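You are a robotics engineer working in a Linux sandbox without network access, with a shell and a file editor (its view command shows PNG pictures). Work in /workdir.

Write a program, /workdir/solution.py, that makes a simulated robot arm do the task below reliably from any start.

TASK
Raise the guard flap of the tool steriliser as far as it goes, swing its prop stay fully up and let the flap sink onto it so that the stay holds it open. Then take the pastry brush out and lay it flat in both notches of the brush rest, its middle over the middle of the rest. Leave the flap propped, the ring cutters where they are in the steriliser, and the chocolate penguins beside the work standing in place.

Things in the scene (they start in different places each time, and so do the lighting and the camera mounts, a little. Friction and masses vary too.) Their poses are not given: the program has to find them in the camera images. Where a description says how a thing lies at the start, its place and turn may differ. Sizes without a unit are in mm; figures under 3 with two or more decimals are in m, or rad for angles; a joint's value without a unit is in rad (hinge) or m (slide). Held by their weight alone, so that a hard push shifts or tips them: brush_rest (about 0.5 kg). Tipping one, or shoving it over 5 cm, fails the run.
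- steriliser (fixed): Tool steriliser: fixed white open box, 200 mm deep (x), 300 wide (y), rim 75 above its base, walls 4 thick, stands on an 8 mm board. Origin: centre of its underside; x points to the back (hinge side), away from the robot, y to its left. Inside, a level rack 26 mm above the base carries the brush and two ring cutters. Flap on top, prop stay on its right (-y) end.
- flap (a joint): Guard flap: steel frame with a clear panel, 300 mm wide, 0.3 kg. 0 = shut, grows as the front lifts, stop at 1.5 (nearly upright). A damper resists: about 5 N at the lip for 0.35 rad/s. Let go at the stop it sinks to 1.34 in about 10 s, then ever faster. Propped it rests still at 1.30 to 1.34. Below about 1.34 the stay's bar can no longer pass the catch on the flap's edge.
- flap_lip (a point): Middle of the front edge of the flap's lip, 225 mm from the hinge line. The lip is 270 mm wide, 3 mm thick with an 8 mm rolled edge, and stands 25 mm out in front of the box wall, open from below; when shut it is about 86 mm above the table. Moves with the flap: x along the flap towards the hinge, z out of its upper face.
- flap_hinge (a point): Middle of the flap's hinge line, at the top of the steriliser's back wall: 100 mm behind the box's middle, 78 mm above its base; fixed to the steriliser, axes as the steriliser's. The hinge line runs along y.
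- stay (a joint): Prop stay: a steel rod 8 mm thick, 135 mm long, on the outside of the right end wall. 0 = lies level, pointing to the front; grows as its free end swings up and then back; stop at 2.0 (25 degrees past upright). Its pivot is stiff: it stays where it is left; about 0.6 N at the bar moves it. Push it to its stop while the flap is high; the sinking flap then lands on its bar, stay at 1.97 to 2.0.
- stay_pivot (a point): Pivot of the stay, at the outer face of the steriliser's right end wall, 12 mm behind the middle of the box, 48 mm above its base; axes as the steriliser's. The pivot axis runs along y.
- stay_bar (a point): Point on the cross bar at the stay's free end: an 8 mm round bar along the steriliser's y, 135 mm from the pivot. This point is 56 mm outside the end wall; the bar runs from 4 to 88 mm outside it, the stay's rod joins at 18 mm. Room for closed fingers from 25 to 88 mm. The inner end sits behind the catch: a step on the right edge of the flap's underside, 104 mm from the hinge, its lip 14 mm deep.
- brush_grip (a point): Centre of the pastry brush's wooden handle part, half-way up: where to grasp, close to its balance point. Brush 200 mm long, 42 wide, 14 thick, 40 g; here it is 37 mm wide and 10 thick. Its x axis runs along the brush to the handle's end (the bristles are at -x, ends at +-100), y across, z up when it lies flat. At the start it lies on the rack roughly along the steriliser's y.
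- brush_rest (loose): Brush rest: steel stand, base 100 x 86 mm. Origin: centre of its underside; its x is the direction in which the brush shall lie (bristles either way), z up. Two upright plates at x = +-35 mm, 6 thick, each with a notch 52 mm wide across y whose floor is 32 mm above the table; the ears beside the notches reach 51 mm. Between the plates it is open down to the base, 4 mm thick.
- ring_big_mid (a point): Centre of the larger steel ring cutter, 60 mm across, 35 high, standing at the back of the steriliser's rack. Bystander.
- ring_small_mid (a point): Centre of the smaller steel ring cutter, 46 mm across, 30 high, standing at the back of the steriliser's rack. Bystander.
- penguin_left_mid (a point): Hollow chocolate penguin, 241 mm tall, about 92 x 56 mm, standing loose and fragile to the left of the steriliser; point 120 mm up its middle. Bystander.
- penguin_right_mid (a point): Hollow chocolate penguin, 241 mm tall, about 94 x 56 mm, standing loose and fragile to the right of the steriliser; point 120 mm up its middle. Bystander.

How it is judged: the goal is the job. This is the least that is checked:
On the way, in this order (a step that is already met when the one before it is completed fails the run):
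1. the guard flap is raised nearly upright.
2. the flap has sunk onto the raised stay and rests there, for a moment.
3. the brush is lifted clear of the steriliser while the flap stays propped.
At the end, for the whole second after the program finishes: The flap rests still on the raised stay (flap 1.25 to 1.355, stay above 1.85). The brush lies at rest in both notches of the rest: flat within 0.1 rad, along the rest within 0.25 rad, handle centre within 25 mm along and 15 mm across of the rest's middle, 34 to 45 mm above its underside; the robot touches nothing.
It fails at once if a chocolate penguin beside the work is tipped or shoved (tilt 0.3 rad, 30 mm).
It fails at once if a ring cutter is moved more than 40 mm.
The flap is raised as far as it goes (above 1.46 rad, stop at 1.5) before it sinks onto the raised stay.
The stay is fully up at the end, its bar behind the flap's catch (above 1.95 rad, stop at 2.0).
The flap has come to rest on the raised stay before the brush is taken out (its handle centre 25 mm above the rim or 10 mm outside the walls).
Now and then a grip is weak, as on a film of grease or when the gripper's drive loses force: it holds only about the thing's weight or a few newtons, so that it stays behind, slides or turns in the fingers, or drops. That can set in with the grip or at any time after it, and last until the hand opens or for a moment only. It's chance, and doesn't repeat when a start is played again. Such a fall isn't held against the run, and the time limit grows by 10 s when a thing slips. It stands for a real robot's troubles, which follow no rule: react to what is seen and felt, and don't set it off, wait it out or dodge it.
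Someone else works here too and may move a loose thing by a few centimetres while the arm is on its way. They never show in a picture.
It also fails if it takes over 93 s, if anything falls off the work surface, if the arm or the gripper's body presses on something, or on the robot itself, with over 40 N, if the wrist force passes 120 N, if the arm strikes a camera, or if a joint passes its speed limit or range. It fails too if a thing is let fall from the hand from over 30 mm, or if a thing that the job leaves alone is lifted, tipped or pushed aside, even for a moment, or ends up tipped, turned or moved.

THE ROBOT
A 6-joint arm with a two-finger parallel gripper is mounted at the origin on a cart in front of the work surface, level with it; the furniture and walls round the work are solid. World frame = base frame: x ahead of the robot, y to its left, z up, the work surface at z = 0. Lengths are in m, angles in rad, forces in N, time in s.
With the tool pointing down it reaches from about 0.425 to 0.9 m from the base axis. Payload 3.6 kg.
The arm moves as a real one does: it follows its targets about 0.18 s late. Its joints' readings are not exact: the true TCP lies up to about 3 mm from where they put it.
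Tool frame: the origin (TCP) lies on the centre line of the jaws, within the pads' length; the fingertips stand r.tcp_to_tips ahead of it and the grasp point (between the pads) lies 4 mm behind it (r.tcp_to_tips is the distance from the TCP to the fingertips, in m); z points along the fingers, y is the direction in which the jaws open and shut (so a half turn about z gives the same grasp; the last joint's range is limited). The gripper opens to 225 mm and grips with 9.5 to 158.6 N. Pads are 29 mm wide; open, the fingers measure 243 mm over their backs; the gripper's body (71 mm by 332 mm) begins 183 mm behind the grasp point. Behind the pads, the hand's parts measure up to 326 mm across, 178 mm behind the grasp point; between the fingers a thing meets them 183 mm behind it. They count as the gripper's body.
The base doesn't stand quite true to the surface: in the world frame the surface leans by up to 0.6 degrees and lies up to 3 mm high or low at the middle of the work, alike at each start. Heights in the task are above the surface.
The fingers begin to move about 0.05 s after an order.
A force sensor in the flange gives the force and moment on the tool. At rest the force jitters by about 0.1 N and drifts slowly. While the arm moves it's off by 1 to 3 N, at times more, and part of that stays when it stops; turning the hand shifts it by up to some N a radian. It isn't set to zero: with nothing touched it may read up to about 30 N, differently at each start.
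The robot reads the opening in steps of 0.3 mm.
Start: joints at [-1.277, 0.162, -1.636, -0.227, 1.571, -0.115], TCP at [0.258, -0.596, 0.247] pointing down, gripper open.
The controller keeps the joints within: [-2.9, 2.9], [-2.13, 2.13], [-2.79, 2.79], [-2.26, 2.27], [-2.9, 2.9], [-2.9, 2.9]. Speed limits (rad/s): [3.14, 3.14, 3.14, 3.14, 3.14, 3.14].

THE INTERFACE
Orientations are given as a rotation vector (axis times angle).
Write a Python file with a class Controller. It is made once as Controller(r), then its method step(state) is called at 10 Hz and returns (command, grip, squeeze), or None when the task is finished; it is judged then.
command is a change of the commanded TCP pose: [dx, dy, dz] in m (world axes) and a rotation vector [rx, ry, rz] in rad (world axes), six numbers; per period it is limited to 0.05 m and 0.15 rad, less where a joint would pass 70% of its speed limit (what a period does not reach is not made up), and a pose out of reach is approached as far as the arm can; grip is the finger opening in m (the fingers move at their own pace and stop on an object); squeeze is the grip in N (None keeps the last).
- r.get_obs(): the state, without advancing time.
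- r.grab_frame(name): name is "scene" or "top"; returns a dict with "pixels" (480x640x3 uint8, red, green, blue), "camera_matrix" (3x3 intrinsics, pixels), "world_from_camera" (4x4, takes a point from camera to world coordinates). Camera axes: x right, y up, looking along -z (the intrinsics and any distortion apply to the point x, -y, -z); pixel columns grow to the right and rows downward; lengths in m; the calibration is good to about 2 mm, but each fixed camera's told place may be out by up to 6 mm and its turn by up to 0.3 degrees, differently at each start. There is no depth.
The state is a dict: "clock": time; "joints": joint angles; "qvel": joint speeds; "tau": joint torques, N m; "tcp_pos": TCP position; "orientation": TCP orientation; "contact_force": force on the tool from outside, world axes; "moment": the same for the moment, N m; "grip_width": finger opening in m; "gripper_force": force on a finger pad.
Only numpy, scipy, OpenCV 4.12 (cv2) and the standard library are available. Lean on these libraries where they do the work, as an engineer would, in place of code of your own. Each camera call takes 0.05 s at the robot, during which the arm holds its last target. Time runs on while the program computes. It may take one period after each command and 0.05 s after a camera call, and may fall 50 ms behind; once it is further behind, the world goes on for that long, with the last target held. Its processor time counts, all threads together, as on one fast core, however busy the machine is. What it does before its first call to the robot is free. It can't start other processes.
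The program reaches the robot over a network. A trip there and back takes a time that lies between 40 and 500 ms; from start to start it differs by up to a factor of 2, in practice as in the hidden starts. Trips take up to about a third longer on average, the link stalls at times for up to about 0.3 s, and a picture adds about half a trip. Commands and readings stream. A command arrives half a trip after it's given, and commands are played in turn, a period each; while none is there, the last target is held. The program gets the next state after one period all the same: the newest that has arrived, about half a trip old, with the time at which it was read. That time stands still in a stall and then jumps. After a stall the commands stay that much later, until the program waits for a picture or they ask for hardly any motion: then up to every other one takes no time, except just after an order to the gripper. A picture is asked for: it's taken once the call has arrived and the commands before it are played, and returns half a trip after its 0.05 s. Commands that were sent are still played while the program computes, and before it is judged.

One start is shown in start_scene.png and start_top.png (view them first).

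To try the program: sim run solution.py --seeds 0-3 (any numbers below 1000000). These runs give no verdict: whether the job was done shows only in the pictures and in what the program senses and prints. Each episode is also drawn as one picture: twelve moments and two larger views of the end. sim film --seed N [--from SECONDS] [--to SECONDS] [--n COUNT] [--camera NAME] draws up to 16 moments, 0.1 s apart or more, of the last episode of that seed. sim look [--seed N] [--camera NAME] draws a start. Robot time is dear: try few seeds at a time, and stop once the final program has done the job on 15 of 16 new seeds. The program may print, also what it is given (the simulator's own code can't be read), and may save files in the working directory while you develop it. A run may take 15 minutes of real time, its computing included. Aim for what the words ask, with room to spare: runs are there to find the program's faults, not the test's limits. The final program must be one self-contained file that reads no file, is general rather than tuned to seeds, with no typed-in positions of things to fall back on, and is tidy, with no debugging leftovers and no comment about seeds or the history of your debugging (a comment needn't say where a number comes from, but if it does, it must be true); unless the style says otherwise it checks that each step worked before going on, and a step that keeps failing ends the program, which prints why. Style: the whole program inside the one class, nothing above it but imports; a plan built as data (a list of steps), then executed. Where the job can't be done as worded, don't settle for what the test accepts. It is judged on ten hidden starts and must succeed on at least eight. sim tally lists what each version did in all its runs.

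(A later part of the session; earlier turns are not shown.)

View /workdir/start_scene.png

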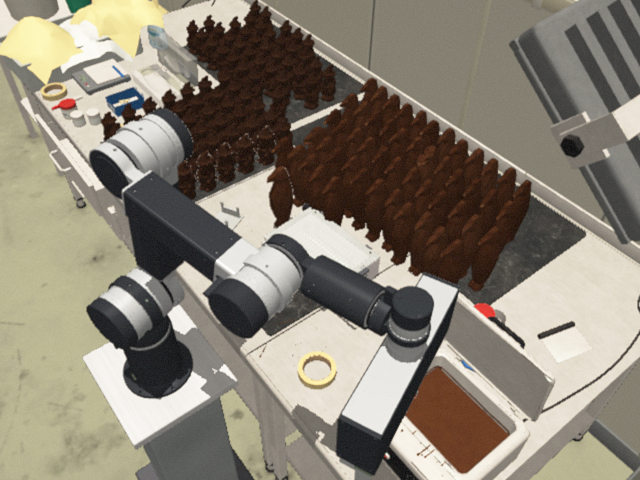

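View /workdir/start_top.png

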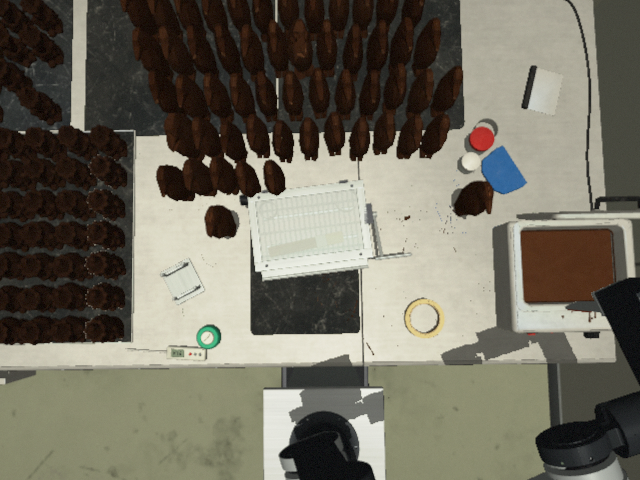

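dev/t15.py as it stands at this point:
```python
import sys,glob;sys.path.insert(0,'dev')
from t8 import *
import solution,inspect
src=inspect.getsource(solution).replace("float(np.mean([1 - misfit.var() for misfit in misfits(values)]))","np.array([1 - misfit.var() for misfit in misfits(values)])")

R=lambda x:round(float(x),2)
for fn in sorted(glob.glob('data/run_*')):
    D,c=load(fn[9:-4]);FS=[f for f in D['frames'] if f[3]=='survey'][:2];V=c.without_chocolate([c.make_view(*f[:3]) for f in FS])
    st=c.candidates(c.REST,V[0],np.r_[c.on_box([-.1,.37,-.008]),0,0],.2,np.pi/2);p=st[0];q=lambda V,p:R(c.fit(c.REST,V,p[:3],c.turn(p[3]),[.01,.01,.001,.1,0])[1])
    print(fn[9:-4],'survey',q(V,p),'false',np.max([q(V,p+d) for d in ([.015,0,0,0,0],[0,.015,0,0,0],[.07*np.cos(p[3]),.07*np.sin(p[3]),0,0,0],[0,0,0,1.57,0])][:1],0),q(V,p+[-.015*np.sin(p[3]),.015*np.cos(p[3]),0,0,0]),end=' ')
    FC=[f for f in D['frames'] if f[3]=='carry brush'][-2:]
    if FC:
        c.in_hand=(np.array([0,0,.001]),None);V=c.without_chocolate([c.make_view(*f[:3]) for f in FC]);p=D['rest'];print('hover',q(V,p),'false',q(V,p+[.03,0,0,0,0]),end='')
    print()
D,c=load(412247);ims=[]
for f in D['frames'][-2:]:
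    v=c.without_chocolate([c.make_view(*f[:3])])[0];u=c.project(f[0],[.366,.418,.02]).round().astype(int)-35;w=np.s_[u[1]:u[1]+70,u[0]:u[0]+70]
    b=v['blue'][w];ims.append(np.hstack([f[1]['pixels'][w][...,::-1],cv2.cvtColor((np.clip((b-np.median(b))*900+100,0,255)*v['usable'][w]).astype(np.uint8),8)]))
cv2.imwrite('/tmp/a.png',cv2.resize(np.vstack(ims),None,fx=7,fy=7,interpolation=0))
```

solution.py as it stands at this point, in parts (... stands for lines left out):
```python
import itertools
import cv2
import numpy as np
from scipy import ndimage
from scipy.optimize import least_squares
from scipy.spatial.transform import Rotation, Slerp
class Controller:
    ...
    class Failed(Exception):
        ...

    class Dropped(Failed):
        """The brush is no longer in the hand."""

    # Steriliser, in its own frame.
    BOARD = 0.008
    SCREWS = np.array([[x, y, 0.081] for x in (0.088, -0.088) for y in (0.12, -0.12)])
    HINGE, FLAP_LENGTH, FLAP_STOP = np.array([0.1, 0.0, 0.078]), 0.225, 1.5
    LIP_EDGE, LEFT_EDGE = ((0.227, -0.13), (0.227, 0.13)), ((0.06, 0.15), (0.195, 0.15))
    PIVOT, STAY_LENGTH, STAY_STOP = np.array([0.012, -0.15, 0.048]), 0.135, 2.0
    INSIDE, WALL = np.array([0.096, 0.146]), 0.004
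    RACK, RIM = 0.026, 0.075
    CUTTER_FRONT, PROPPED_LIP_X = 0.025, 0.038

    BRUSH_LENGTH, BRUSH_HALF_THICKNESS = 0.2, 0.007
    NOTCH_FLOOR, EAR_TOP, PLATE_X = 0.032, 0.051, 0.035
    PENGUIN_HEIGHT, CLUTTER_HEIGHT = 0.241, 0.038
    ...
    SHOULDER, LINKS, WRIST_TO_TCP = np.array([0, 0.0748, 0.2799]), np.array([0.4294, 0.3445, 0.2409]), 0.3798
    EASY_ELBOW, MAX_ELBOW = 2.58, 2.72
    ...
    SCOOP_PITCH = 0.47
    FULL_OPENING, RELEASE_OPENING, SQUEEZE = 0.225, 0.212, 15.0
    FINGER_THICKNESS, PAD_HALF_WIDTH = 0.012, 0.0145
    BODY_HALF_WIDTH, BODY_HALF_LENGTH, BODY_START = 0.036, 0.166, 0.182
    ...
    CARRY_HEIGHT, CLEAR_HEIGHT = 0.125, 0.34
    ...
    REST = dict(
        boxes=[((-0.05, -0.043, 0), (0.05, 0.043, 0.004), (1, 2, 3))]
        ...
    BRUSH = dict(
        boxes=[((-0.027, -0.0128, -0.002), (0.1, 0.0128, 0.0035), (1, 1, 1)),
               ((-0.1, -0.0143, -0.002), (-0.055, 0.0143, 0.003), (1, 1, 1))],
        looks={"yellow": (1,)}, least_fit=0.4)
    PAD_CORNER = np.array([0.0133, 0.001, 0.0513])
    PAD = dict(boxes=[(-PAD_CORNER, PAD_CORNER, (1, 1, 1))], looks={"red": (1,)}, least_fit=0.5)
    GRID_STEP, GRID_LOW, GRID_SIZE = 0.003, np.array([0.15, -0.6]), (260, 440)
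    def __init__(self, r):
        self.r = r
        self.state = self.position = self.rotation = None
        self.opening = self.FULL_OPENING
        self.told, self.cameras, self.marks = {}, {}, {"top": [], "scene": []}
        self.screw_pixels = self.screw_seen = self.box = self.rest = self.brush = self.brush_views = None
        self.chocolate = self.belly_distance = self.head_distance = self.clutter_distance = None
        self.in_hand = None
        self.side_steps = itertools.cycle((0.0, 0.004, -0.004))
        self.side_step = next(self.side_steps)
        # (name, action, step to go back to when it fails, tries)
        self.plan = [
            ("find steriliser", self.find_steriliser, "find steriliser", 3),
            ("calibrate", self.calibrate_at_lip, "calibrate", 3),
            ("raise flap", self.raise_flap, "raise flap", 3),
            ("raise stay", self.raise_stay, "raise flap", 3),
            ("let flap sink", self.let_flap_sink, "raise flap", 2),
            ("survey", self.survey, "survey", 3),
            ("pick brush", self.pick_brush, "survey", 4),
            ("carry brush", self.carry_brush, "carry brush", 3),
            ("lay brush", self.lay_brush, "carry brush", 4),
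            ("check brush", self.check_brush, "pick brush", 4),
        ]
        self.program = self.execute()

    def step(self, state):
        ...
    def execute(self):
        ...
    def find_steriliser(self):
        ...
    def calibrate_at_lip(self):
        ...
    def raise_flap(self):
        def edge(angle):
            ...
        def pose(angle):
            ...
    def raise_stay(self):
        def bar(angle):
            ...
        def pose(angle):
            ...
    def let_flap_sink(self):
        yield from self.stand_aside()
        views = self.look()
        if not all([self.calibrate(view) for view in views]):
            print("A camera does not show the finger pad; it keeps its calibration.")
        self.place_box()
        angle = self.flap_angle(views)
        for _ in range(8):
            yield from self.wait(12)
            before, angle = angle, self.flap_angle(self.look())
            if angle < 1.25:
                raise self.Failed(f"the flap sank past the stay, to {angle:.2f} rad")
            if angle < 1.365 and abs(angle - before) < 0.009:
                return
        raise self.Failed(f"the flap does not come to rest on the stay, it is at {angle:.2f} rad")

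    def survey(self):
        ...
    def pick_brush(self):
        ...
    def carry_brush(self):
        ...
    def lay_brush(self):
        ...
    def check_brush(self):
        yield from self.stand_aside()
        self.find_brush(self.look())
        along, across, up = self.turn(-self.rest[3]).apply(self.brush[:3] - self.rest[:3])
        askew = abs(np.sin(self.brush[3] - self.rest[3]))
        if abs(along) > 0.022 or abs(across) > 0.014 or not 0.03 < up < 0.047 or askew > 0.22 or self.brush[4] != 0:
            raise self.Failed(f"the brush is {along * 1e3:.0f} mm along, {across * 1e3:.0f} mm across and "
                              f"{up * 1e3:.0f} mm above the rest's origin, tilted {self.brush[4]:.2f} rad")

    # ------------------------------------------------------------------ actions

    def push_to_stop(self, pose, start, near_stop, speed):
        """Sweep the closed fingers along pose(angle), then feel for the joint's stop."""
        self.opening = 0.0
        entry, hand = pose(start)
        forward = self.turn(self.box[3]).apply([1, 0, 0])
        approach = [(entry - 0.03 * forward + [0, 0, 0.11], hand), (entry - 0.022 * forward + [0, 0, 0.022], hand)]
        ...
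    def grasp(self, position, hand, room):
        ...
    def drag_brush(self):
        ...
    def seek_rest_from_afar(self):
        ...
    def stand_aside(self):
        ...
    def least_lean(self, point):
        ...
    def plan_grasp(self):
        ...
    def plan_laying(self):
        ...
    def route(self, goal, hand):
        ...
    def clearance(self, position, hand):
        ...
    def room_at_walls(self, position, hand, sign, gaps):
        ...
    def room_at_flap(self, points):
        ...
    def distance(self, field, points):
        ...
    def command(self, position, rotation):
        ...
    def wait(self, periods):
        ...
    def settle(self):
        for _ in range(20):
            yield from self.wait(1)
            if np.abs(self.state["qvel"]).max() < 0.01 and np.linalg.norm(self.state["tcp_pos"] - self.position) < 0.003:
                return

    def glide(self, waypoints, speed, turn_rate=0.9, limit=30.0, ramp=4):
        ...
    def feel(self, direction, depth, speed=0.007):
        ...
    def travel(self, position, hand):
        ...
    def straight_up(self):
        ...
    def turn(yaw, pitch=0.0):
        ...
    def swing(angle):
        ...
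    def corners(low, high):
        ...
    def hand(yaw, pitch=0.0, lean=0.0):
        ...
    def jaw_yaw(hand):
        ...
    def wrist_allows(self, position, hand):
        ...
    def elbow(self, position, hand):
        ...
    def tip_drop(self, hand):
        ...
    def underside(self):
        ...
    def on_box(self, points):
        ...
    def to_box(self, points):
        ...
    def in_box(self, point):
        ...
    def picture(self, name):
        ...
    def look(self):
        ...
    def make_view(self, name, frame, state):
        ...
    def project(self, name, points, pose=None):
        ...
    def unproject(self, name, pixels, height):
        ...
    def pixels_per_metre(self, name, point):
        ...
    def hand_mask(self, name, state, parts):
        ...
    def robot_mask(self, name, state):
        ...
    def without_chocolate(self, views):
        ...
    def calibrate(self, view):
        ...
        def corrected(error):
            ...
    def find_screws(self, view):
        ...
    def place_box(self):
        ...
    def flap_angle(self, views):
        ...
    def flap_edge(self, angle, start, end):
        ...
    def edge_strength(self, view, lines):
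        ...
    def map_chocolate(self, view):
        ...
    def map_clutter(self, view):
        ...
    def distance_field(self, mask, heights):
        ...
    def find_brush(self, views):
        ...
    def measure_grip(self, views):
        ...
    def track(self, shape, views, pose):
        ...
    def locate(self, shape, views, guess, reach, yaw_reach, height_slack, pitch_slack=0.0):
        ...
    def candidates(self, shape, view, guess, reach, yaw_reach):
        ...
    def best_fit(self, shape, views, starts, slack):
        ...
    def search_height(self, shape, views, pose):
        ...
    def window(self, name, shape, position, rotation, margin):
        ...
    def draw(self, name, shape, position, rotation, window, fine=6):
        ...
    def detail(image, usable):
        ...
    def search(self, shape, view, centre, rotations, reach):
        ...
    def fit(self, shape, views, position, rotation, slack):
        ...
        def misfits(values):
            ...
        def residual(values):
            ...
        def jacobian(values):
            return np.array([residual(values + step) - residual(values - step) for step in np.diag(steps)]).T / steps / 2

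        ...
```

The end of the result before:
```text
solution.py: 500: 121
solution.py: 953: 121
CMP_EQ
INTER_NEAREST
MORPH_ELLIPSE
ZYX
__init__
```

```bash
cd /workdir && python3 - <<'E'
s=open('solution.py').read()
def rep(a,b):
    global s
    assert s.count(a)==1,a
    s=s.replace(a,b)
rep('''            if np.abs(self.state["qvel"]).max() < 0.01 and np.linalg.norm(self.state["tcp_pos"] - self.position) < 0.003:
''','''            lag = np.linalg.norm(self.state["tcp_pos"] - self.position)
            if np.abs(self.state["qvel"]).max() < 0.01 and lag < 0.003:
''')
rep('''            return np.array([residual(values + step) - residual(values - step) for step in np.diag(steps)]).T / steps / 2
''','''            rises = [residual(values + step) - residual(values - step) for step in np.diag(steps)]
            return np.array(rises).T / steps / 2
''')
rep('''            ("check brush", self.check_brush, "pick brush", 4),
''','''            ("check brush", self.check_brush, "pick brush", 4),
            ("check flap", self.check_flap, "check brush", 2),
''')
rep('''above the rest's origin, tilted {self.brush[4]:.2f} rad")
''','''above the rest's origin, tilted {self.brush[4]:.2f} rad")
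        print(f"The brush lies {along * 1e3:.0f} mm along and {across * 1e3:.0f} mm across from the rest's middle.")

    def check_flap(self):
        yield from self.wait(1)
        angle = self.flap_angle(self.brush_views)
        if not self.PROPPED[0] < angle < self.PROPPED[1]:
            raise self.Failed(f"the flap is no longer on the stay, it is at {angle:.2f} rad")
        print(f"The flap stands at {angle:.2f} rad.")
''')
rep('''if angle < 1.25:''','''if angle < self.PROPPED[0]:''')
rep('''if angle < 1.365 and''','''if angle < self.PROPPED[1] and''')
rep('''    HINGE, FLAP_LENGTH, FLAP_STOP = np.array([0.1, 0.0, 0.078]), 0.225, 1.5
''','''    HINGE, FLAP_LENGTH, FLAP_STOP, PROPPED = np.array([0.1, 0.0, 0.078]), 0.225, 1.5, (1.25, 1.365)
''')
open('solution.py','w').write(s)
E
awk 'length>120{print FNR": "length}' solution.py; python3 -c "import solution"; sim run solution.py --seeds 100-103
```

```text
seed 100: ran (57.38 s, 2.69 s of it while the program computed)
  peaks (forces smoothed over 0.04 s; joint_speed as a share of its limit): {'wrist_N': 36.19, 'joint_speed': 0.48}
  printed:
    The brush lies 1 mm along and 0 mm across from the rest's middle.
    The flap stands at 1.31 rad.
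    56.0 s: the flap is propped and the brush lies in the rest.
seed 101: ran (59.85 s, 2.77 s of it while the program computed)
  peaks (forces smoothed over 0.04 s; joint_speed as a share of its limit): {'wrist_N': 31.52, 'joint_speed': 0.46}
  printed:
    The brush lies 1 mm along and 0 mm across from the rest's middle.
    The flap stands at 1.34 rad.
    58.5 s: the flap is propped and the brush lies in the rest.
seed 102: ran (58.32 s, 3.37 s of it while the program computed)
  peaks (forces smoothed over 0.04 s; joint_speed as a share of its limit): {'wrist_N': 35.56, 'joint_speed': 0.47}; upsets: ['brush_rest was moved 26 mm at 41.5 s']
  printed:
    The brush lies -0 mm along and -0 mm across from the rest's middle.
    The flap stands at 1.34 rad.
    57.0 s: the flap is propped and the brush lies in the rest.
seed 103: ran (62.8 s, 3.27 s of it while the program computed)
  peaks (forces smoothed over 0.04 s; joint_speed as a share of its limit): {'wrist_N': 31.79, 'joint_speed': 0.47}; upsets: ['brush_rest was moved 18 mm at 45.4 s']
  printed:
    The brush lies 2 mm along and 1 mm across from the rest's middle.
    The flap stands at 1.31 rad.
    61.5 s: the flap is propped and the brush lies in the rest.
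seed 100 drawn, picture: /workdir/pics/film_22_100.png
seed 101 drawn, picture: /workdir/pics/film_22_101.png
seed 102 drawn, picture: /workdir/pics/film_22_102.png
seed 103 drawn, picture: /workdir/pics/film_22_103.png
4 run
```

View /workdir/pics/film_22_101.png

View /workdir/pics/film_22_102.png

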